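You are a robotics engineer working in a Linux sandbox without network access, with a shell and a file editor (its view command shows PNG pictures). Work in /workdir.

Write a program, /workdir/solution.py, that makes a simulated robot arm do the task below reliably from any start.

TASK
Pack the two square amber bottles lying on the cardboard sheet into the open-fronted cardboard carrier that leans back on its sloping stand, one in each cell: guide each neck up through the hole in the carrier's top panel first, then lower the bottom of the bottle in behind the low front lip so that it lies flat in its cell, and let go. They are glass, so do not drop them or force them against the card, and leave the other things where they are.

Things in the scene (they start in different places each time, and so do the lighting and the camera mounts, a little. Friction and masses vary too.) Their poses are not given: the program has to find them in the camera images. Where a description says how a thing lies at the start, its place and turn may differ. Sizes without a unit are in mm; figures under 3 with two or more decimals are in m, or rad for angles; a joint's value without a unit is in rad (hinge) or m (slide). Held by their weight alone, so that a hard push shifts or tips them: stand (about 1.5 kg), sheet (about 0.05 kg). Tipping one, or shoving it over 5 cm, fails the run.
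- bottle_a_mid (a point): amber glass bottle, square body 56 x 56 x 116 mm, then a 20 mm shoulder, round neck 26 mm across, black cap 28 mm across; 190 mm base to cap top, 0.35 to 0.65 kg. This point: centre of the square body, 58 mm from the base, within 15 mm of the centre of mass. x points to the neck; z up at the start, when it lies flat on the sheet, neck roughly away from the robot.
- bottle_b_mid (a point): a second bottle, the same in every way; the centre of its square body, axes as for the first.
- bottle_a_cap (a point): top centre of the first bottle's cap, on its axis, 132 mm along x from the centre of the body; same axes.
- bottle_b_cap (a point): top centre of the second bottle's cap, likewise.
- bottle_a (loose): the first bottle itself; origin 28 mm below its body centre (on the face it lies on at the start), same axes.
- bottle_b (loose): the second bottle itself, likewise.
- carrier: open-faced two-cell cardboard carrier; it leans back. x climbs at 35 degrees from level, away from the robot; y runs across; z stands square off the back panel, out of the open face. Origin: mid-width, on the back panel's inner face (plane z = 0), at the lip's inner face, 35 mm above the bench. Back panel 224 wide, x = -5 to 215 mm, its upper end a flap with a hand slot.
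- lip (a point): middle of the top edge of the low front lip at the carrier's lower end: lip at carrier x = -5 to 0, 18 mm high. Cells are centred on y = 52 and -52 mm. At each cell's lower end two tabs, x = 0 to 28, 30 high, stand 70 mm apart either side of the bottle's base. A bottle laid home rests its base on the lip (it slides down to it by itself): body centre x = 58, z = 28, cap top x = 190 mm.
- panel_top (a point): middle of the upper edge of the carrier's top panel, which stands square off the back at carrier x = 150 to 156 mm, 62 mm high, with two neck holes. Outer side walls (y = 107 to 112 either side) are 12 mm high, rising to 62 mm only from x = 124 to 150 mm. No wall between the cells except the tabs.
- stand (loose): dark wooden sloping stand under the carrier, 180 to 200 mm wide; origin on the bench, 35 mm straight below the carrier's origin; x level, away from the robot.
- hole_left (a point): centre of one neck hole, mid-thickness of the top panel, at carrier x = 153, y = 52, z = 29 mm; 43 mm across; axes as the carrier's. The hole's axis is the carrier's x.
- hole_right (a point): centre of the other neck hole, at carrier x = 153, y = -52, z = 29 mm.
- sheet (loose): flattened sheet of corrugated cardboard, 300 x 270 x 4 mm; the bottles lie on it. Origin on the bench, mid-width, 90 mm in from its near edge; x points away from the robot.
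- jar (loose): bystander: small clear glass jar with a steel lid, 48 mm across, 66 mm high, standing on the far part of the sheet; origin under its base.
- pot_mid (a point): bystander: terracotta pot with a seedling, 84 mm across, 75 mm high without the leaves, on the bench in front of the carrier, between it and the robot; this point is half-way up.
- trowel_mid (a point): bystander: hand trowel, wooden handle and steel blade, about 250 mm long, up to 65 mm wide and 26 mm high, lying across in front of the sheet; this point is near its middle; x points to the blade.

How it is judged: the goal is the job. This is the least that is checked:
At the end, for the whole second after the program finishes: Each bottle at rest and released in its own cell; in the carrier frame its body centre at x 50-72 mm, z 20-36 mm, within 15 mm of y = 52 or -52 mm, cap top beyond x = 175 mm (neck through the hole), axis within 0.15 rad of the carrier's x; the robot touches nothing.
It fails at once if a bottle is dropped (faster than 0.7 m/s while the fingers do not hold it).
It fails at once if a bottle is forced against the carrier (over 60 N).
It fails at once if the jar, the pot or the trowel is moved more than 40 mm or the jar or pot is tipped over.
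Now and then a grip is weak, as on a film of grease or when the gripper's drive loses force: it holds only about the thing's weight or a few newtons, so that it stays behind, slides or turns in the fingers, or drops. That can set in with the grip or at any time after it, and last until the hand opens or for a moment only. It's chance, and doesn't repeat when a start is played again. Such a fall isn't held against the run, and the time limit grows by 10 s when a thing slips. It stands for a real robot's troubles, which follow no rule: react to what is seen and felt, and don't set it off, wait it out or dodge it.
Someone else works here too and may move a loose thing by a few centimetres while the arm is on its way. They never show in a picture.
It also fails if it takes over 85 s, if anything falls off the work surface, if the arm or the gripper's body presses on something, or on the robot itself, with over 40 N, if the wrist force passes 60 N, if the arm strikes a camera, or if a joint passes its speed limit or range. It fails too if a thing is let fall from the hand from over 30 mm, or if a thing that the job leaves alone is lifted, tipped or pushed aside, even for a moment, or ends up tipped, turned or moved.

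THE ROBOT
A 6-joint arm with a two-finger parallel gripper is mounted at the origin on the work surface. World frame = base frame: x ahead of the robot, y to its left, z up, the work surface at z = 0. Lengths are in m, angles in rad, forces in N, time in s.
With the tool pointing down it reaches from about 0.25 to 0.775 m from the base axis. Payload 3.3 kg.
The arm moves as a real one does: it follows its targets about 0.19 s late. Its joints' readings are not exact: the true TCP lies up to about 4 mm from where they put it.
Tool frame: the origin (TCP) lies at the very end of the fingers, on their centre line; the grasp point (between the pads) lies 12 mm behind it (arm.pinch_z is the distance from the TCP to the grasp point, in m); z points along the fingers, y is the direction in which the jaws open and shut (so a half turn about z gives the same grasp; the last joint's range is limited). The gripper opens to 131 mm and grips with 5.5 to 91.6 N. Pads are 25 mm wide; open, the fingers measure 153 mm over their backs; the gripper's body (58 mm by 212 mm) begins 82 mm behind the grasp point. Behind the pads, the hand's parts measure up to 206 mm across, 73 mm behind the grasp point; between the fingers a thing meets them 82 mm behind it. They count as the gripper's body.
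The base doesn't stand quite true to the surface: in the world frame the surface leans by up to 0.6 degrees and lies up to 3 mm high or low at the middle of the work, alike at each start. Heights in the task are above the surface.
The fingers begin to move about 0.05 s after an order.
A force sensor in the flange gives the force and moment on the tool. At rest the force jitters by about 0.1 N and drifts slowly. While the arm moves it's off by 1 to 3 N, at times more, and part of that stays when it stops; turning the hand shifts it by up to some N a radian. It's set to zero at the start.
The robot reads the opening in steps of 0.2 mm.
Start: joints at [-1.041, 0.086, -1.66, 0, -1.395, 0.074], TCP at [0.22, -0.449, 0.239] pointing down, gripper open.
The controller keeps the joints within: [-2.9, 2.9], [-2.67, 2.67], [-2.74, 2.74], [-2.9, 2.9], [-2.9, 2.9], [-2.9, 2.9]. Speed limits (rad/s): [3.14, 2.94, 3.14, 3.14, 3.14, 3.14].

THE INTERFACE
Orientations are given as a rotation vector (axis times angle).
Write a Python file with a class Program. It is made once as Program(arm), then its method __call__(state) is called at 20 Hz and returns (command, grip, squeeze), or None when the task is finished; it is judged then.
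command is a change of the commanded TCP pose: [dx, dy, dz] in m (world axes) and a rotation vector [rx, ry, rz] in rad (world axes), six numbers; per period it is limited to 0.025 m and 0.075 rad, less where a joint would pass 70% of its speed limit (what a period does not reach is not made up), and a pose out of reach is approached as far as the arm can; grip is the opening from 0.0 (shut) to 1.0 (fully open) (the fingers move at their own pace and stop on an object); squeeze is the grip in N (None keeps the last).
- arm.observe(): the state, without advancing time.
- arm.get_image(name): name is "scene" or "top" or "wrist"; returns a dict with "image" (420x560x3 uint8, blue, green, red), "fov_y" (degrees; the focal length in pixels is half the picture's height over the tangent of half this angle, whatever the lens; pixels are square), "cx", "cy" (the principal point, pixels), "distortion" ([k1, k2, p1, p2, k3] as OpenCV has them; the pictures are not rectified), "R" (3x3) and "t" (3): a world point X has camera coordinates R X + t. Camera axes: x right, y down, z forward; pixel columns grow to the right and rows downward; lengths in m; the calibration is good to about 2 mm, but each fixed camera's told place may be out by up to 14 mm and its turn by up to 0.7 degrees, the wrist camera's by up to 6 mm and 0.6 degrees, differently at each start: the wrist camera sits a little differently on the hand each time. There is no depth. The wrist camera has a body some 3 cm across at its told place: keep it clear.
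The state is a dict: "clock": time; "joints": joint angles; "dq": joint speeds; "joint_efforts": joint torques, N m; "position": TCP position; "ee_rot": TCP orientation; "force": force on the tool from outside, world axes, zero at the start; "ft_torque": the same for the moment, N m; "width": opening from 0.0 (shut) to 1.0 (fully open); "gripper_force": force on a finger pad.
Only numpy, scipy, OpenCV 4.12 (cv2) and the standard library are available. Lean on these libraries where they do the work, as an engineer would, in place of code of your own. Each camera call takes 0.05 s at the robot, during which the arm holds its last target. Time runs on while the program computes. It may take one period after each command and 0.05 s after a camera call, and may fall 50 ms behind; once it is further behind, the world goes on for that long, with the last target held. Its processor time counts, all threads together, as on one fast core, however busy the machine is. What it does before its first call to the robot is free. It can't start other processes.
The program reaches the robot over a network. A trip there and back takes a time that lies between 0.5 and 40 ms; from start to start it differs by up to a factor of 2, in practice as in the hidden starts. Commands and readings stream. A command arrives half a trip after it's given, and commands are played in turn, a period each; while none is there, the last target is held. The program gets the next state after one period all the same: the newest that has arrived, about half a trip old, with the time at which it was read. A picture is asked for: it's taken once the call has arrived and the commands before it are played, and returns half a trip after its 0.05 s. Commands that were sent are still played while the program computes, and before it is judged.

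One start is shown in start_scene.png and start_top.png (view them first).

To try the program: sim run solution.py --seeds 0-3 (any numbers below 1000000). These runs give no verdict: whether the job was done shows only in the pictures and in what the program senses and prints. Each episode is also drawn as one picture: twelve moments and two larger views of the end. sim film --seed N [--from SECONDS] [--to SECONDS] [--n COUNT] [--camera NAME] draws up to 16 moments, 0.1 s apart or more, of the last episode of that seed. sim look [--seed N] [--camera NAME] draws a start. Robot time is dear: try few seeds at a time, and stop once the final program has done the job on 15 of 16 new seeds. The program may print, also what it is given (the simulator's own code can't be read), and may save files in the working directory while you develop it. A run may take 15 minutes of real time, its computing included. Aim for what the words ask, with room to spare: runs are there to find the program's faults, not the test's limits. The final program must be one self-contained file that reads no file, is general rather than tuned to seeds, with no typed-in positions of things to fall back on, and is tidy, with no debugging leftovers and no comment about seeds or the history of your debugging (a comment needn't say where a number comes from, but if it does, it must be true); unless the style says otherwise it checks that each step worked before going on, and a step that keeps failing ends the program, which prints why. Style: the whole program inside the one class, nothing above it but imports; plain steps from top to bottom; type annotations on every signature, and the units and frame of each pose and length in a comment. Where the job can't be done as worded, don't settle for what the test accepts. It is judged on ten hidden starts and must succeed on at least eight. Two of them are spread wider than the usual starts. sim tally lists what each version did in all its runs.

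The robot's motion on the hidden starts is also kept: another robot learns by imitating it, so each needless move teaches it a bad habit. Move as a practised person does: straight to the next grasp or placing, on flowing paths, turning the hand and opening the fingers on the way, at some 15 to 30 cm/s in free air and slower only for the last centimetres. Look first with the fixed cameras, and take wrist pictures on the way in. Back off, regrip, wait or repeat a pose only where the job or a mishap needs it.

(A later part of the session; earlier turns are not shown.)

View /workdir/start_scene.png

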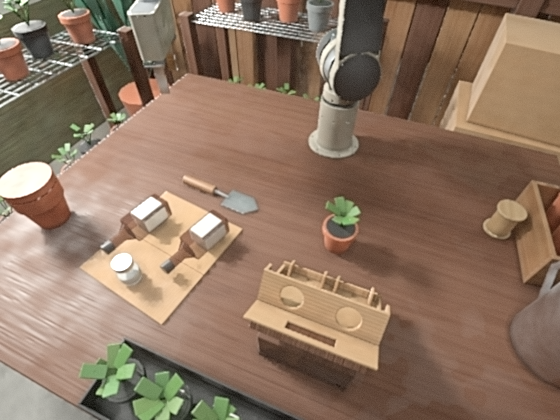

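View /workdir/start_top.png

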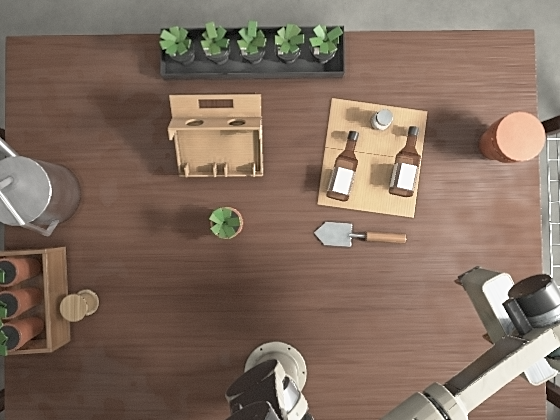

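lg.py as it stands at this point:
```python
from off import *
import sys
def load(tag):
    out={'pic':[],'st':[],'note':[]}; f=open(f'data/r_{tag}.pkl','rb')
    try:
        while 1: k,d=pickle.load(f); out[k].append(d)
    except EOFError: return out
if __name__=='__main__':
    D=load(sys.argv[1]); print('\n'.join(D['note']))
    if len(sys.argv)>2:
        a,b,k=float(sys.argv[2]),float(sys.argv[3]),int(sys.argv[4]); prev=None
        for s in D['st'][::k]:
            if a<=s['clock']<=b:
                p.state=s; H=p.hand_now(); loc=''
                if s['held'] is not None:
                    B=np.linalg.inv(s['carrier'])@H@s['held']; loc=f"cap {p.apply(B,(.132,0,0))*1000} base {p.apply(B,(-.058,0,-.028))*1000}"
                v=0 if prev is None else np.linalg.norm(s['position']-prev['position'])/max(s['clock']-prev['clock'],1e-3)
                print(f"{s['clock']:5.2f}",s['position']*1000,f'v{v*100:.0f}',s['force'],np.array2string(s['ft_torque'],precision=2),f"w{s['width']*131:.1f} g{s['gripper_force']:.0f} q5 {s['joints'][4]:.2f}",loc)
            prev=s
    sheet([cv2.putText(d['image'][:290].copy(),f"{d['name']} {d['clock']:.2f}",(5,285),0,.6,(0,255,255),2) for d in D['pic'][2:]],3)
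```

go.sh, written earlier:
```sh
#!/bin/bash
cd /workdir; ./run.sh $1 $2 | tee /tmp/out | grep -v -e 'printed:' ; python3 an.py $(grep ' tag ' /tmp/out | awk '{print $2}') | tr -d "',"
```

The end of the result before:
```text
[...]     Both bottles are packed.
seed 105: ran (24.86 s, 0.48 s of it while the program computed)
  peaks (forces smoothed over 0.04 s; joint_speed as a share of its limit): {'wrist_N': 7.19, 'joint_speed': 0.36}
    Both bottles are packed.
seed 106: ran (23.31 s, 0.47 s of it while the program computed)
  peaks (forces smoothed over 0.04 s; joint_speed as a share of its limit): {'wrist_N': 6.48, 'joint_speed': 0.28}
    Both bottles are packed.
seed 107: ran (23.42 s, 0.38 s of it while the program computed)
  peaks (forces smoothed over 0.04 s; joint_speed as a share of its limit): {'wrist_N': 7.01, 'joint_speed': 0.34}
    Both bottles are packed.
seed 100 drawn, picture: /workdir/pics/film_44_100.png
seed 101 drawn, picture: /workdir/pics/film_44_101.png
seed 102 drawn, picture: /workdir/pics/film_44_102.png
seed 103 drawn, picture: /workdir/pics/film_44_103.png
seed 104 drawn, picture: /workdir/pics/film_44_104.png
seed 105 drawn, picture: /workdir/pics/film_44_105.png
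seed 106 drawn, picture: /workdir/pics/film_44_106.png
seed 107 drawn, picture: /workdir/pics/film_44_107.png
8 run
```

```bash
cd /workdir; sim run solution.py --seeds 108-115 | grep -v -e 'printed:' -e drawn; python3 - <<'E'
import cv2,glob,numpy as np
ims=[]
for s in range(100,116):
    im=cv2.imread(sorted(glob.glob(f'pics/film_*_{s}.png'))[-1])
    a=cv2.resize(im[675:990,0:600],(480,252)); b=cv2.resize(im[740:1010,760:1080],(299,252))
    ims.append(cv2.putText(np.hstack([a,b]),str(s),(5,245),0,.8,(0,255,255),2))
for k in (0,1): cv2.imwrite(f'/tmp/e{k}.png',np.vstack([np.hstack(ims[8*k+i:8*k+i+2]) for i in range(0,8,2)]))
E
```

View /tmp/e0.png

View /tmp/e1.png

```text
seed 108: ran (23.41 s, 0.42 s of it while the program computed)
  peaks (forces smoothed over 0.04 s; joint_speed as a share of its limit): {'wrist_N': 7.8, 'joint_speed': 0.5}
    Both bottles are packed.
seed 109: ran (24.97 s, 0.44 s of it while the program computed)
  peaks (forces smoothed over 0.04 s; joint_speed as a share of its limit): {'wrist_N': 7.8, 'joint_speed': 0.34}
    Both bottles are packed.
seed 110: ran (31.3 s, 0.47 s of it while the program computed)
  peaks (forces smoothed over 0.04 s; joint_speed as a share of its limit): {'wrist_N': 8.23, 'joint_speed': 0.39}
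    At 6.2 s the bottle has slipped far in the fingers.
    Both bottles are packed.
seed 111: ran (24.18 s, 0.38 s of it while the program computed)
  peaks (forces smoothed over 0.04 s; joint_speed as a share of its limit): {'wrist_N': 8.08, 'joint_speed': 0.35}
    Both bottles are packed.
seed 112: ran (25.58 s, 0.42 s of it while the program computed)
  peaks (forces smoothed over 0.04 s; joint_speed as a share of its limit): {'wrist_N': 8.01, 'joint_speed': 0.33}
    Both bottles are packed.
seed 113: ran (23.22 s, 0.29 s of it while the program computed)
  peaks (forces smoothed over 0.04 s; joint_speed as a share of its limit): {'wrist_N': 8.35, 'joint_speed': 0.34}
    Both bottles are packed.
seed 114: ran (23.65 s, 0.56 s of it while the program computed)
  peaks (forces smoothed over 0.04 s; joint_speed as a share of its limit): {'wrist_N': 8.35, 'joint_speed': 0.39}
    Both bottles are packed.
seed 115: ran (25.27 s, 0.36 s of it while the program computed)
  peaks (forces smoothed over 0.04 s; joint_speed as a share of its limit): {'wrist_N': 7.94, 'joint_speed': 0.41}
    Both bottles are packed.
8 run
```

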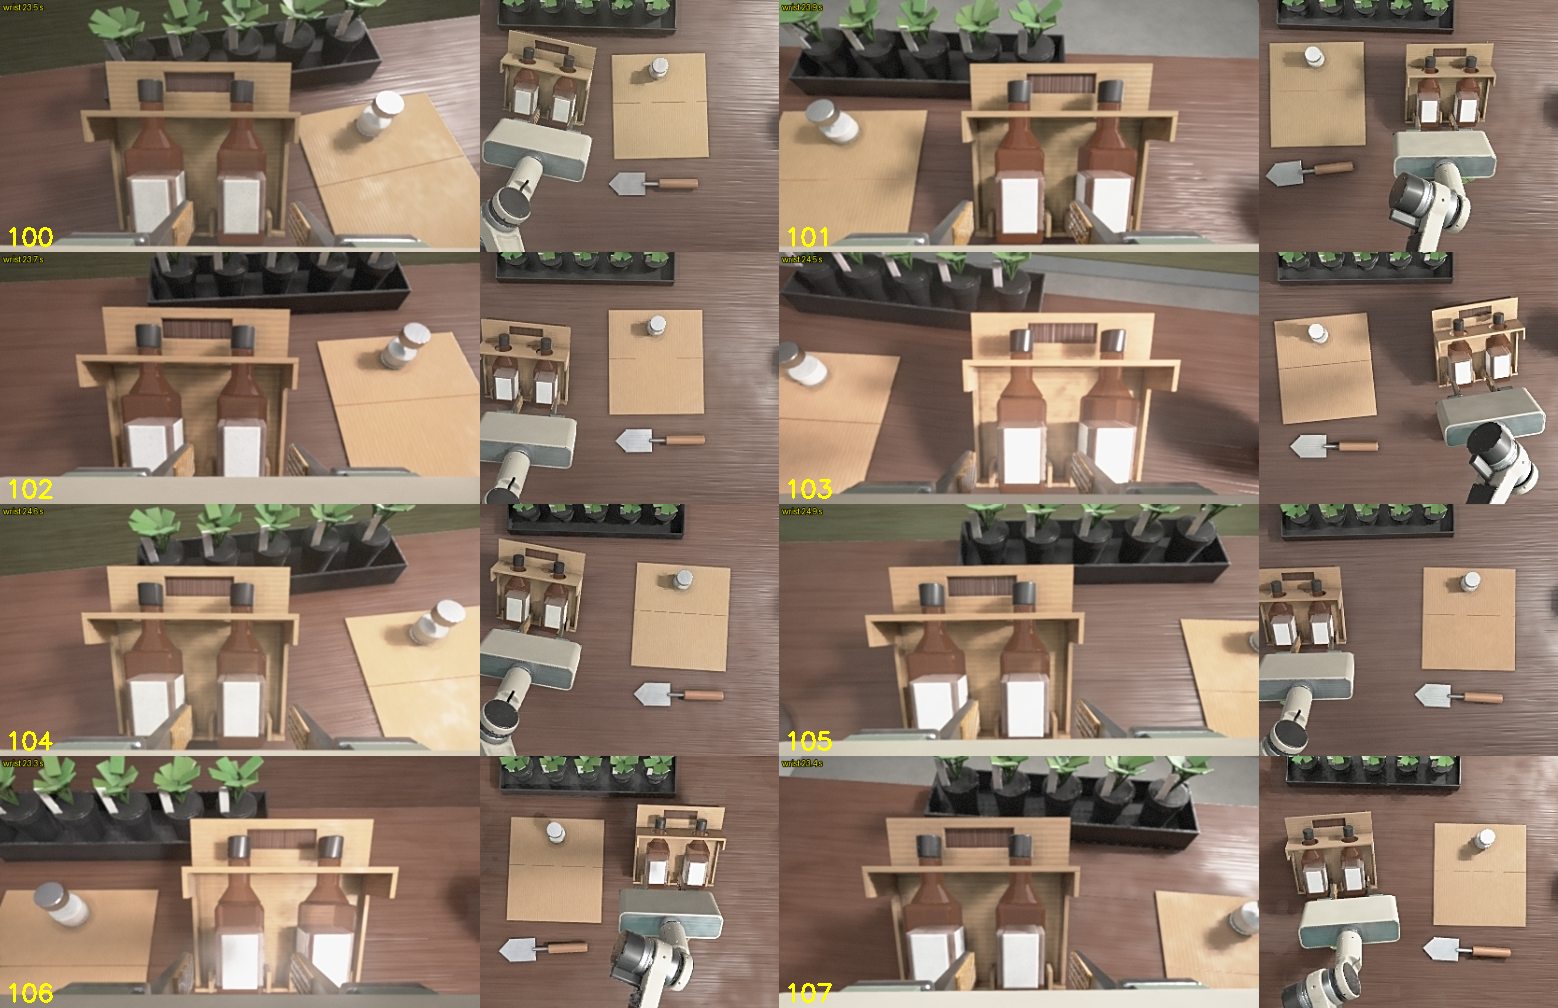

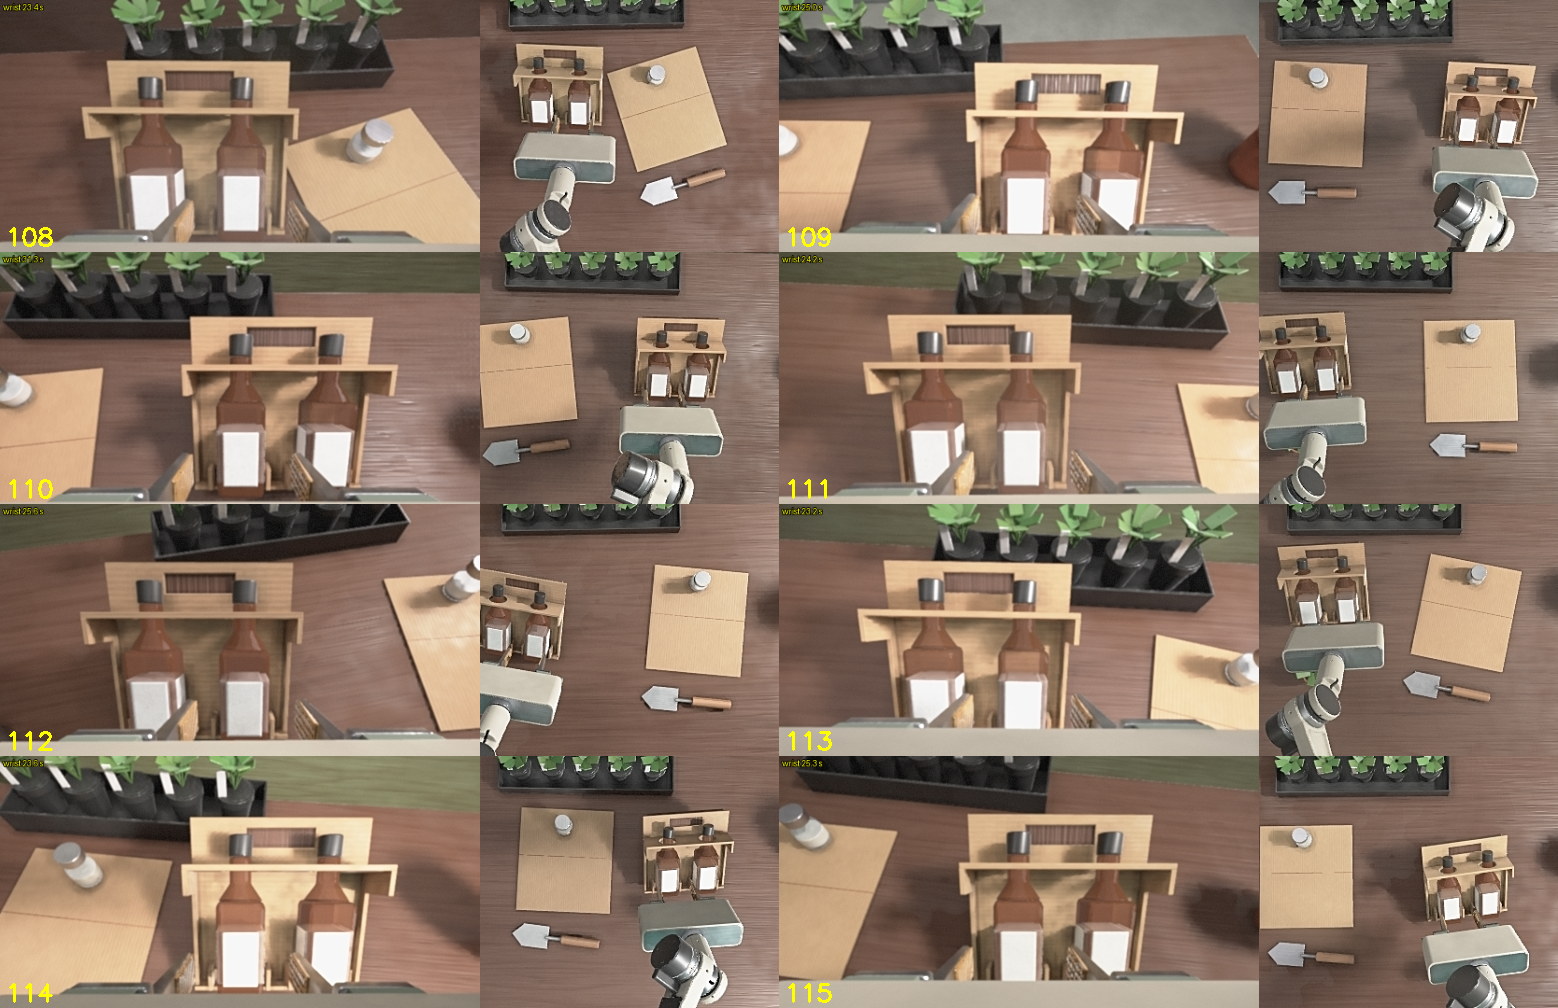

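```bash
cd /workdir; f=$(sim film --seed 110 --from 4.8 --to 9.6 --n 12 --camera wrist | awk '{print $2}'); cp $f /tmp/s110.png; cat > t13.py <<'E'
from lg import *
ims=[]
for tag in 'c03a88 e2f925 f17c8f 6c82ad 6f97b8 e59c59 8b164f b35f44 725520 ddfe89 4a3ab6 787746 5865ba'.split():
    D=load(tag)['pic']; S=[d for d in D if d['name']=='scene']; w=view([d for d in D if d['name']=='top'][0])
    b,g,r=cv2.split(w.image); m=(g>r+15); m[:150]=0; m[:,:100]=0; m[:,480:]=0
    yy,xx=np.nonzero(m); ray=w.pose[:3,:3]@np.linalg.solve(w.lens,(xx.mean(),yy.mean(),1)); q=w.pose[:3,3]+ray*(.12-w.pose[2,3])/ray[2]; q[2]=.035
    a,b=view(S[0]),view(S[-1]); u,v=p.project(a,q).astype(int)
    red=lambda im:(im[...,2]-im[...,1])/(im[...,2]+20)
    R=cv2.matchTemplate(cv2.resize(red(b.image)[v-18:v+26,u-26:u+26],None,fx=4,fy=4),cv2.resize(red(a.image)[v-12:v+20,u-20:u+20],None,fx=4,fy=4),cv2.TM_CCOEFF_NORMED)
    _,mx,_,loc=cv2.minMaxLoc(R); print(tag,round(mx,2),(np.array(loc)-24)/4*np.linalg.norm(a.pose[:3,3]-q)/a.lens[0,0]*1000,'mm')
E
python3 t13.py; sim tally | tail -8; grep -n -i -e seed -e 'open(' -e debug solution.py
```

View /tmp/s110.png

```text
c03a88 0.94 [0.  0.7] mm
e2f925 0.99 [0. 0.] mm
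f17c8f 0.95 [0.7 0. ] mm
6c82ad 0.97 [-0.7  0. ] mm
6f97b8 0.93 [-0.7  1.3] mm
e59c59 1.0 [0. 0.] mm
8b164f 0.96 [-0.7 -0.7] mm
b35f44 0.99 [0. 0.] mm
725520 0.94 [-1.4  0. ] mm
ddfe89 1.0 [0.7 0. ] mm
4a3ab6 0.99 [0.6 0.6] mm
787746 0.92 [-2.8 -0.7] mm
5865ba 0.94 [-1.4  0. ] mm
version 14, dev.py: 1 runs, on seeds 3; peak wrist force 12 N, highest fall 5 mm, largest shift of a thing to be left alone 1 mm
version 15, dev.py: 1 runs, on seeds 4; peak wrist force 11 N, highest fall 3 mm, largest shift of a thing to be left alone 16 mm
version 16, dev.py: 1 runs, on seeds 2; peak wrist force 6 N, highest fall 0 mm, largest shift of a thing to be left alone 0 mm
version 17, dev.py: 1 runs, on seeds 22; peak wrist force 7 N, highest fall 3 mm, largest shift of a thing to be left alone 0 mm
version 18, dev.py: 1 runs, on seeds 2; peak wrist force 8 N, highest fall 1 mm, largest shift of a thing to be left alone 0 mm
version 19, dev.py: 1 runs, on seeds 22; peak wrist force 71 N, highest fall 0 mm, largest shift of a thing to be left alone 0 mm
version 20, dev.py: 1 runs, on seeds 24; peak wrist force 8 N, highest fall 1 mm, largest shift of a thing to be left alone 0 mm
version 21, solution.py as it stands: 16 runs, on seeds 100-115; peak wrist force 8 N, highest fall 12 mm, largest shift of a thing to be left alone 0 mm
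```

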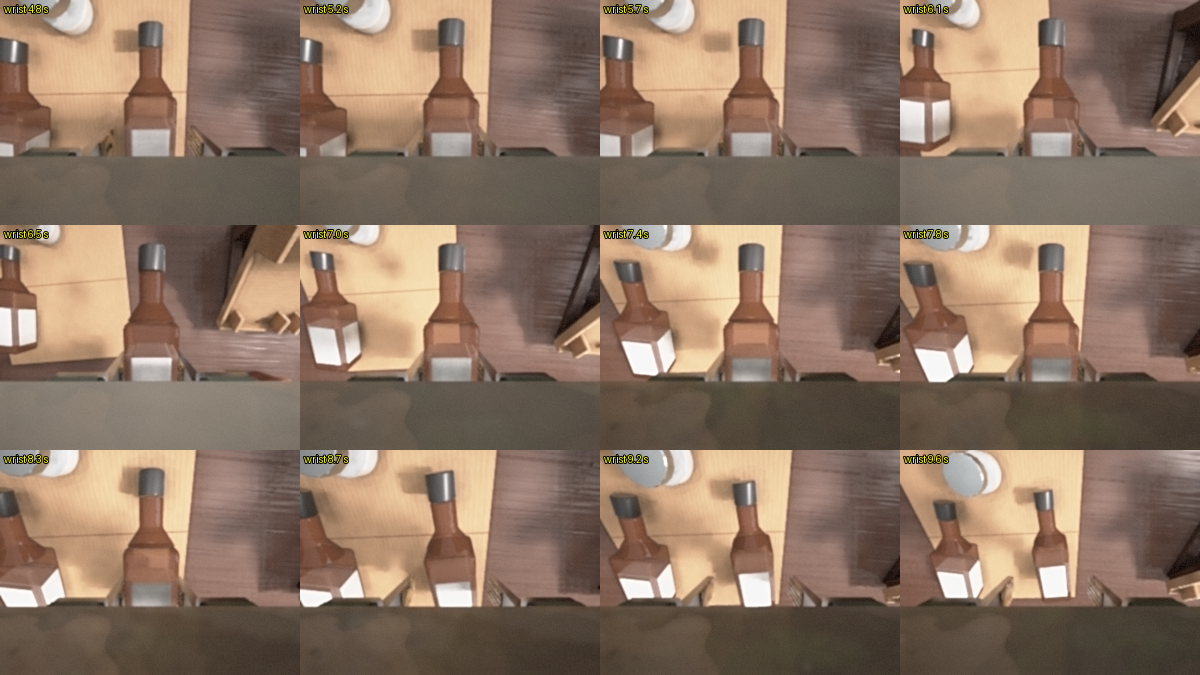

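```bash
cd /workdir && cat solution.py | sed -n 1,460p
```

```bash
cd /workdir && sed -n 460,900p solution.py
```

```bash
cd /workdir && cat go.sh dev.py t9.py ov.py 2>/dev/null; ls; sim tally | tail -20
```

```text
from collections import deque
from itertools import product
from types import SimpleNamespace
from typing import Any, Generator, Optional, Sequence

import cv2
import numpy as np
from numpy import ndarray
from scipy.spatial.transform import Rotation


class Program:
    """Packs two bottles into the sloping carrier: neck through the hole, then base behind the lip.

    Lengths are in m, angles in rad, forces in N, times in s, unless a comment says otherwise.
    A pose is a 4x4 matrix, in the world frame unless a comment says otherwise. The frames:
      carrier: origin at the lip's inner face; x up the back panel, z out of the open face.
      bottle:  origin at the centre of the square body; x to the neck, z out of the upper face.
      hand:    origin at the TCP; x to the wrist camera's side, z back up the fingers.
    Things are found by fitting the edges of their models to the pictures.
    """

    Steps = Generator[tuple, None, Any]  # yields one (command, grip, squeeze) per period

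    class Mishap(Exception):
        """A step did not work; the bottle in question has to be found and taken anew."""

    class Bump(Mishap):
        """The wrist felt a contact, and the arm has been stopped."""

    # The carrier as boxes [low corner, high corner]; carrier frame, written in mm.
    CARD = np.array([
        [[-5, -112, -5], [180, 112, 0]], [[203, -112, -5], [215, 112, 0]],    # back panel
        [[180, 43, -5], [203, 112, 0]], [[180, -112, -5], [203, -43, 0]],     # beside the slot
        [[-5, -112, 0], [0, 112, 18]], [[150, -112, 0], [156, 112, 62]],      # lip, top panel
        [[0, 107, 0], [124, 112, 12]], [[0, -112, 0], [124, -107, 12]],       # low side walls
        [[124, 107, 0], [150, 112, 62]], [[124, -112, 0], [150, -107, 62]],   # high side walls
        [[0, 12, 0], [28, 17, 30]], [[0, -17, 0], [28, -12, 30]],             # inner tabs
        [[0, 87, 0], [28, 92, 30]], [[0, -92, 0], [28, -87, 30]]]) / 1000     # outer tabs
    SLOPE = np.radians(35)                       # of the carrier's x axis from level
    CARRIER_Z = 0.035                            # m, carrier origin above the bench
    CELL_Y, HOLE_X, HOLE_Z = 0.052, 0.153, 0.029  # m, carrier frame

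    # The bottle; m, bottle frame.
    GLASS = np.array([[[-0.058, -0.028, -0.028], [0.070, 0.028, 0.028]],      # body
                      [[0.070, -0.014, -0.014], [0.132, 0.014, 0.014]]])      # neck and cap
    ROUNDS = np.array([[-0.052, 0.052, 0.0057, 0.0057],   # from x, to x, radius at each: corner,
                       [0.061, 0.076, 0.0245, 0.0145],    # shoulder,
                       [0.081, 0.106, 0.0129, 0.0129],    # neck
                       [0.109, 0.130, 0.0134, 0.0134]])   # and cap
    HALF, CAP_FROM, CAP_TOP = 0.028, 0.1086, 0.132
    LABEL_FROM, LABEL_TO, LABEL_HALF, LABEL_OUT = -0.0413, 0.0246, 0.0204, 0.0285
    BALANCE_X = 0.012                            # about where its centre of mass lies
    LYING_Z = 0.032                              # m, its centre above the bench, on the sheet

    # The hand.
    STROKE, OPEN_TO_PICK, OPEN_TO_RELEASE = 0.131, 0.092, 0.076  # m between the pads
    SQUEEZE = 60.0                               # N
    HAND = np.array([[[-0.029, -0.106, 0.084], [0.029, 0.106, 0.400]],        # m, hand frame: body,
                     [[0.050, -0.017, 0.165], [0.084, 0.017, 0.400]],         # camera and fingers,
                     [[-0.013, 0.044, 0.0], [0.013, 0.057, 0.084]],           # with the room they
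                     [[-0.013, -0.057, 0.0], [0.013, -0.044, 0.084]]])        # sweep on the way in
    FINGER = np.array([[[-0.013, -0.005, 0.0], [0.013, 0.005, 0.084]]])       # m, from its own tip
    WRIST_ROWS = 272                             # px; below this the hand fills the wrist picture

    PERIOD = 0.05                                # s
    FAST, BRISK, STEADY, NEAR, SLOW, CREEP = 0.28, 0.18, 0.13, 0.11, 0.055, 0.04  # m/s
    LEVER = 0.27                                 # m; a turn of 1 rad takes as long as this much way
    FIRM, LIGHT = (16.0, 3.0), (7.0, 1.0)        # N, N m: change at the wrist that means contact
    ENTRY_TILT = 0.45                            # rad from the carrier's x, as the cap nears a hole
    TRAVEL_Z = 0.20                              # m; above everything on the work area
    GOOD, FAIR = 0.80, 0.66                      # share of a model's edges found in a picture
    TRIES = 4

    def __init__(self, arm: Any) -> None:
        cv2.setNumThreads(1)
        self.arm = arm
        self.card_points, self.card_tangents = self.box_edges(self.CARD, 0.007)  # carrier frame
        self.lenses: dict[str, tuple] = {}
        self.blend = np.hanning(11)[1:-1] / np.hanning(11).sum()  # rounds the path's corners
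        self.state = arm.observe()
        self.sent = self.hand_now()              # the hand pose last commanded
        self.trail = deque([self.to_vector(self.sent)] * len(self.blend), len(self.blend))
        self.felt: deque = deque(maxlen=20)      # the last second's wrist forces and moments
        self.opening = self.STROKE               # m, ordered between the pads
        self.mount = np.eye(4)                   # wrist camera, hand frame
        self.carrier = np.eye(4)
        self.bottles: list[ndarray] = []         # where each was last seen, or left
        self.cells: list[float] = []             # m, carrier y of the free cells, next one first
        self.held: Optional[ndarray] = None      # the gripped bottle, hand frame
        self.gripped = np.eye(4)                 # the same, as it was when the fingers closed
        self.patience = 0                        # periods of too light a grip still put up with
        self.steps = self.job()

    def __call__(self, state: dict) -> Optional[tuple]:
        self.state = state
        return next(self.steps, None)

    # ------------------------------------------------------------------ the job

    def job(self) -> Steps:
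        """The bottle nearer the carrier goes to the far cell, so neither passes over the other."""
        try:
            self.survey()
            side = np.sign(self.in_carrier(self.bottles[0])[1, 3])
            self.cells = [-side * self.CELL_Y, side * self.CELL_Y]
            for index in range(2):
                yield from self.pack(index)
                self.cells.pop(0)
            print("Both bottles are packed.")
        except self.Mishap as why:
            print(f"Giving up: {why}.")
            self.held = None
        yield from self.settle(None)

    def survey(self) -> None:
        """Finds the carrier and both bottles from above, before the arm moves."""
        self.mount = np.linalg.inv(self.hand_now()) @ self.look("wrist").pose
        for _ in range(self.TRIES):
            view = self.look("top")
            carrier, bottles = self.find_carrier(view), self.find_bottles(view)
            if carrier is not None and len(bottles) >= 2:
                self.carrier = carrier
                self.bottles = sorted(bottles[:2], key=lambda b: abs(self.in_carrier(b)[1, 3]))
                return
        raise self.Mishap("the top camera does not show the carrier and two bottles")

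    def pack(self, index: int) -> Steps:
        """Brings one bottle home to the first free cell, starting afresh after a mishap."""
        for _ in range(self.TRIES):
            try:
                yield from self.pick(index)
                if not self.is_threaded(self.bottles[index]):
                    yield from self.carry(index)
                yield from self.insert(index)
                yield from self.release(index)
                return
            except self.Mishap as why:
                self.report(why)
            yield from self.recover(index)
            if self.is_home(self.bottles[index]):
                return
        raise self.Mishap(f"a bottle is still not packed after {self.TRIES} tries")

    def pick(self, index: int) -> Steps:
        """Comes down on the bottle, correcting the way by wrist pictures, and grips it.

        The waypoints are offsets in m in the bottle frame.
        """
        self.opening = self.OPEN_TO_PICK
        if np.linalg.norm(self.bottles[index][:3, 3] - self.state["position"]) > 0.12:
            above = self.level(self.bottles[index] @ self.pose((self.BALANCE_X, 0, 0.17)))
            yield from self.go(above, self.FAST)
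            yield from self.go(self.bottles[index] @ self.pose((self.BALANCE_X, 0, 0.11)), self.BRISK)
            view = self.look("wrist")
            self.track_bottle(view, index)
            self.track_carrier(view, index)

        for _ in range(self.TRIES):
            grasp = self.choose_grasp(index)     # hand, bottle frame
            yield from self.go(self.bottles[index] @ self.pose((0, 0, 0.055)) @ grasp, self.STEADY)
            if self.track_bottle(self.look("wrist"), index) < 0.012:
                break
        else:
            raise self.Mishap("the wrist camera gets no steady sight of the bottle")

        yield from self.go(self.bottles[index] @ grasp, self.NEAR, self.LIGHT)
        yield from self.settle(self.LIGHT, 0.008)
        self.opening = 0.0
        for _ in range(15):
            yield from self.tick(None)
            if self.state["gripper_force"] > 0.7 * self.SQUEEZE:
                break
        else:
            raise self.Mishap("the grip does not tighten")
        self.held = self.gripped = np.linalg.inv(self.hand_now()) @ self.bottles[index]
        self.patience = 3
        self.check_grip()

    def carry(self, index: int) -> Steps:
        """Lifts the bottle and swings it in front of the top panel, above its cell."""
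        start = self.bottles[index]
        yield from self.bring(self.lifted(start), self.BRISK)
        beside = np.clip(self.in_carrier(start)[1, 3], -0.18, 0.18)  # m, carrier y
        yield from self.bring(self.over_carrier(beside), self.FAST)
        view = self.look("wrist")
        if self.track_held(view) > 0.006:
            raise self.Mishap("the bottle slipped as it was lifted")
        self.track_carrier(view, index)
        yield from self.bring(self.over_carrier(self.cells[0]), self.FAST)
        self.sight(index)

    def insert(self, index: int) -> Steps:
        """Threads the neck and lays the bottle down; after a knock, eases off and aims again."""
        for _ in range(self.TRIES):
            try:
                if not self.is_threaded(self.hand_now() @ self.held):
                    yield from self.line_up(index)
                    yield from self.bring(self.threaded(0.014, 0.30), self.SLOW, self.LIGHT)
                yield from self.lay_down()
                return
            except self.Bump as why:
                self.report(why)
            yield from self.ease_off(index)
        raise self.Mishap("the bottle keeps catching on the carrier")

    def line_up(self, index: int) -> Steps:
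        """Brings the cap before its hole, with the base still high enough to clear the pot."""
        lower = self.pose((0, 0, -0.002))        # m, bottle frame; the trailing arm runs high here
        for _ in range(self.TRIES):
            yield from self.bring(self.threaded(-0.028, self.ENTRY_TILT) @ lower, self.NEAR)
            if self.sight(index) < 0.007:
                yield from self.bring(self.threaded(-0.012, self.ENTRY_TILT) @ lower,
                                      self.SLOW, self.LIGHT)
                return
            self.stop()
        raise self.Mishap("the wrist camera gets no steady sight of the carrier")

    def lay_down(self) -> Steps:
        """Slides the neck on until the base is past the lip, then pivots it down about the hole."""
        yield from self.bring(self.threaded(0.047, 0.23), self.NEAR, self.LIGHT)
        try:
            yield from self.bring(self.threaded(0.047, 0.09), self.SLOW, self.LIGHT)
            off_the_lip = self.home() @ self.pose((0.005, 0, 0))  # it slides the last 5 mm itself
            yield from self.bring(off_the_lip, self.CREEP, self.LIGHT)
            yield from self.settle(self.LIGHT)
        except self.Bump:
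            if not self.is_home(self.hand_now() @ self.held):
                raise

    def release(self, index: int) -> Steps:
        """Lets go, draws back along the fingers and checks that the bottle lies in its cell."""
        yield from self.let_go(index)
        yield from self.go(self.hand_now() @ self.pose((0, 0, 0.12)), self.BRISK)
        self.bottles[index] = self.home()
        seen = np.isfinite(self.track_bottle(self.look("wrist"), index))
        if not (seen and self.is_home(self.bottles[index])):
            raise self.Mishap("the bottle is not seen lying in its cell")

    def let_go(self, index: int) -> Steps:
        """Notes where the held bottle is left, and opens the fingers just clear of it."""
        self.bottles[index] = self.hand_now() @ self.held
        self.held = None
        yield from self.open_to(self.OPEN_TO_RELEASE)

    def open_to(self, opening: float) -> Steps:
        """Orders an opening (m) and waits until the pads stand wider than a bottle."""
        self.opening = opening
        for _ in range(20):
            yield from self.tick(None)
            if self.state["width"] * self.STROKE > 2 * self.HALF + 0.008:
                return
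        raise self.Mishap("the fingers do not open")

    def sight(self, index: int) -> float:
        """Checks the held bottle and the carrier in one picture; returns the correction (m)."""
        view = self.look("wrist")
        return self.track_held(view) + self.track_carrier(view, index)

    def check_grip(self) -> None:
        """Raises a Mishap if the opening (m) or the pad force (N) is not that of a sound grip."""
        if abs(self.state["width"] * self.STROKE - 2 * self.HALF) > 0.005:
            self.held = None
            raise self.Mishap("the bottle is not between the pads")
        if self.state["gripper_force"] < 0.4 * self.SQUEEZE:
            self.patience -= 1
            # Once over the carrier, the cell is nearer than the way back.
            if self.patience == 0 and abs(self.in_carrier(self.hand_now())[1, 3]) > 0.15:
                raise self.Mishap("the grip has lost its force")

    # ------------------------------------------------------------------ mishaps

    def report(self, why: Exception) -> None:
        print(f"At {self.state['clock']:.1f} s {why}.")

    def ease_off(self, index: int) -> Steps:
        """Takes a fresh look after a knock, and draws the bottle a little way back and up."""
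        yield from self.settle(None)
        self.sight(index)
        bottle = self.hand_now() @ self.held
        if self.is_threaded(bottle):
            depth = self.apply(self.in_carrier(bottle), (self.CAP_TOP, 0, 0))[0] - self.HOLE_X
            yield from self.bring(self.threaded(min(depth, 0.045), 0.30), self.SLOW, None)
        else:
            yield from self.bring(bottle @ self.pose((-0.012, 0, 0.004)), self.SLOW, None)
        yield from self.settle(None)

    def recover(self, index: int) -> Steps:
        """Frees the hand and finds out where the bottle now lies."""
        self.stop()
        if self.held is not None:
            yield from self.put_down(index)
        yield from self.open_to(self.OPEN_TO_PICK)
        hand = self.hand_now()
        if np.linalg.norm((hand - self.home())[:3, 3]) < 0.07:  # m; lost here, it slides home
            self.bottles[index] = self.home()
        if np.linalg.norm((hand - self.bottles[index])[:3, 3]) < 0.07:  # m; the fingers are by it
            yield from self.go(hand @ self.pose((0, 0, 0.07)), self.NEAR, None)
        yield from self.settle(None)
        view = self.look("wrist")
        if np.isfinite(self.track_bottle(view, index)):
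            self.track_carrier(view, index)
        else:
            yield from self.look_around(index)
        self.cells.sort(key=lambda y: not self.is_threaded(self.bottles[index], y))

    def put_down(self, index: int) -> Steps:
        """Lays a badly held bottle down again: in its cell if threaded, else where it came from."""
        place, self.patience = self.bottles[index], 0
        try:
            if self.is_threaded(self.hand_now() @ self.held):
                yield from self.lay_down()
            else:
                y = self.in_carrier(self.hand_now())[1, 3]
                if abs(y) < 0.15:
                    yield from self.bring(self.over_carrier(y), self.BRISK)
                    beside = np.clip(self.in_carrier(place)[1, 3], -0.18, 0.18)
                    yield from self.bring(self.over_carrier(beside), self.FAST)
                height = np.clip(self.state["position"][2] - place[2, 3], 0, 0.06)
                yield from self.bring(place @ self.pose((0, 0, height)), self.BRISK)
                yield from self.bring(place, self.SLOW, self.LIGHT)
                yield from self.settle(self.LIGHT)
        except self.Bump:                        # it has touched down, unless still on the way
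            bottle = self.hand_now() @ self.held
            if not self.is_threaded(bottle) and np.linalg.norm((bottle - place)[:2, 3]) > 0.05:
                raise
        except self.Mishap as why:               # it has slid out of the fingers
            self.report(why)
        if self.held is not None:
            yield from self.let_go(index)

    def look_around(self, index: int) -> Steps:
        """Searches from high up: first the carrier and the bench before it, then round the sheet."""
        bench = self.level(self.carrier)         # the viewpoints are in m in this frame
        here, origin = (self.in_carrier(pose)[1, 3] for pose in (self.hand_now(), self.bottles[index]))
        for x, y in ((-0.05, here), (0.04, 0.5 * (here + origin)), (-0.21, 0.5 * origin)):
            yield from self.go(bench @ self.pose((x, y, 0.25)), self.FAST)
            yield from self.settle(self.FIRM)
            view = self.look("wrist")
            self.hide(view, self.bottles[1 - index], self.GLASS)
            for bottle in self.find_bottles(view, tilted=True):
                if self.apart(bottle, self.bottles[1 - index]) > 0.05:
                    self.bottles[index] = bottle
                    self.track_carrier(view, index)
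                    return
        raise self.Mishap("the bottle is not seen lying anywhere")

    # ------------------------------------------------------------------ places

    def in_carrier(self, pose: ndarray) -> ndarray:
        """A world pose in the carrier frame."""
        return np.linalg.inv(self.carrier) @ pose

    def cap_at(self, x: float, y: float, z: float, tilt: float) -> ndarray:
        """Bottle pose with the cap's top at x, y, z (m, carrier frame), base raised by tilt."""
        return self.carrier @ self.pose((x, y, z), pitch=-tilt) @ self.pose((-self.CAP_TOP, 0, 0))

    def over_carrier(self, y: float) -> ndarray:
        """Bottle pose at carrier y (m), nearly level, from which it clears the walls and the pot."""
        return self.cap_at(0.126, y, 0.105, 0.52)

    def threaded(self, depth: float, tilt: float) -> ndarray:
        """Bottle pose with its axis through the hole's centre, the cap's top depth m past it and
        the base raised by tilt (rad)."""
        return self.cap_at(self.HOLE_X, self.cells[0], self.HOLE_Z, tilt) @ self.pose((depth, 0, 0))

    def is_threaded(self, bottle: ndarray, cell_y: Optional[float] = None) -> bool:
        """Whether the cap is in the hole of the cell at cell_y (by default, the one aimed at)."""
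        cap = self.apply(self.in_carrier(bottle), (self.CAP_TOP, 0, 0))
        off = cap - (self.HOLE_X, self.cells[0] if cell_y is None else cell_y, self.HOLE_Z)
        return bool(0 < off[0] < 0.06 and np.linalg.norm(off[1:]) < 0.025)

    def lifted(self, bottle: ndarray) -> ndarray:
        """The pose to which a bottle is raised before it is moved sideways."""
        local = np.linalg.inv(self.level(self.carrier)) @ bottle
        cap = self.apply(self.in_carrier(bottle), (self.CAP_TOP, 0, 0))
        beside = abs(local[1, 3]) > 0.17 and local[0, 0] > 0.8  # else it may be hemmed in
        under_panel = abs(cap[1]) < 0.112 and 0.09 < cap[0] < self.HOLE_X
        way = self.carrier[:3, 2] if under_panel else np.array([0, 0, 1.0])
        rise = 0.05 if beside else max(0.05, self.TRAVEL_Z - bottle[2, 3])
        return self.nudge(bottle, np.r_[rise * way, 0, 0, 0])

    def home(self) -> ndarray:
        """The pose of a bottle that lies in the cell aimed at, with its base on the lip."""
        return self.carrier @ self.pose((0.058, self.cells[0], self.HALF))

    def is_home(self, bottle: ndarray) -> bool:
        local = self.in_carrier(bottle)
        off = np.abs(local[:3, 3] - (0.061, self.cells[0], 0.027))  # m, carrier frame
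        return bool((off < (0.011, 0.012, 0.008)).all() and local[0, 0] > np.cos(0.08))

    def level(self, pose: ndarray) -> ndarray:
        """The pose with its place and yaw kept, and its z axis upright."""
        return self.pose(pose[:3, 3], self.to_vector(pose)[3])

    def choose_grasp(self, index: int) -> ndarray:
        """Hand pose, bottle frame: at the point of balance, or as near it as there is room."""
        other = self.apply(self.bottles[1 - index], self.box_edges(self.GLASS, 0.01)[0])
        obstacles = np.vstack([self.apply(self.carrier, self.card_points), other])
        steep = max(0.0, self.to_vector(self.bottles[index])[4] - self.SLOPE)  # not for the hand
        grasps, rooms = [], []
        for pitch, back in product((-steep, 0.2 - steep), (0.0, 0.012, 0.024, 0.036)):
            grasps.append(self.pose((self.BALANCE_X - back, 0, 0), pitch=pitch)
                          @ self.pose((0, 0, -self.arm.pinch_z)))
            points = self.apply(np.linalg.inv(self.bottles[index] @ grasps[-1]), obstacles)[:, None]
            outside = points - np.clip(points, self.HAND[:, 0], self.HAND[:, 1])
            rooms.append(min(np.linalg.norm(outside, axis=2).min(), 0.012))
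        return grasps[int(np.argmax(rooms))]

    # ------------------------------------------------------------------ motion

    def hand_now(self) -> ndarray:
        """The hand's pose as last read: the tool frame, turned half round its x axis."""
        hand = self.pose(self.state["position"])
        hand[:3, :3] = Rotation.from_rotvec(self.state["ee_rot"]).as_matrix() * (1, -1, -1)
        return hand

    def bring(self, bottle: ndarray, speed: float, guard: Optional[tuple] = FIRM) -> Steps:
        """Like go, for a pose of the held bottle."""
        yield from self.go(bottle @ np.linalg.inv(self.held), speed, guard)

    def go(self, hand: ndarray, speed: float, guard: Optional[tuple] = FIRM) -> Steps:
        """Leads the hand to a pose at speed m/s. The arm trails by some 0.4 s, so legs blend."""
        start, goal = self.trail[-1], self.to_vector(hand)
        way = max(np.linalg.norm((goal - start)[:3]), self.LEVER * np.linalg.norm((goal - start)[3:]))
        for aim in np.linspace(start, goal, max(1, round(way / speed / self.PERIOD)) + 1)[1:]:
            yield from self.tick(guard, aim)

    def settle(self, guard: Optional[tuple], within: float = 0.0015) -> Steps:
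        """Lets the arm catch up, to within so many m."""
        for _ in range(20):
            if np.linalg.norm(self.state["position"] - self.trail[-1][:3]) < within:
                return
            yield from self.tick(guard)

    def tick(self, guard: Optional[tuple], aim: Optional[ndarray] = None) -> Steps:
        """One period of motion; afterwards checks the grip and, with a guard, for contact."""
        self.trail.append(self.trail[-1] if aim is None else aim)
        target = self.to_pose(self.blend @ np.array(self.trail))
        command = self.change(self.sent, target)
        command /= max(1.0, np.linalg.norm(command[:3]) / 0.024, np.linalg.norm(command[3:]) / 0.07)
        self.sent = self.nudge(self.sent, command)
        yield command, self.opening / self.STROKE, self.SQUEEZE

        if guard is None:
            self.felt.clear()
        self.felt.append(np.array([self.state["force"], self.state["ft_torque"]]))
        usual = np.median(self.felt, axis=0)
        if guard is not None and (np.linalg.norm(self.felt[-1] - usual, axis=1) > guard).any():
            self.stop()
            raise self.Bump("the wrist felt an unplanned contact")
        if self.held is not None:
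            self.check_grip()

    def stop(self) -> None:
        """Drops the rest of the path and aims at where the hand is."""
        self.trail.extend([self.to_vector(self.hand_now())] * len(self.trail))

    # ------------------------------------------------------------------ finding things
```

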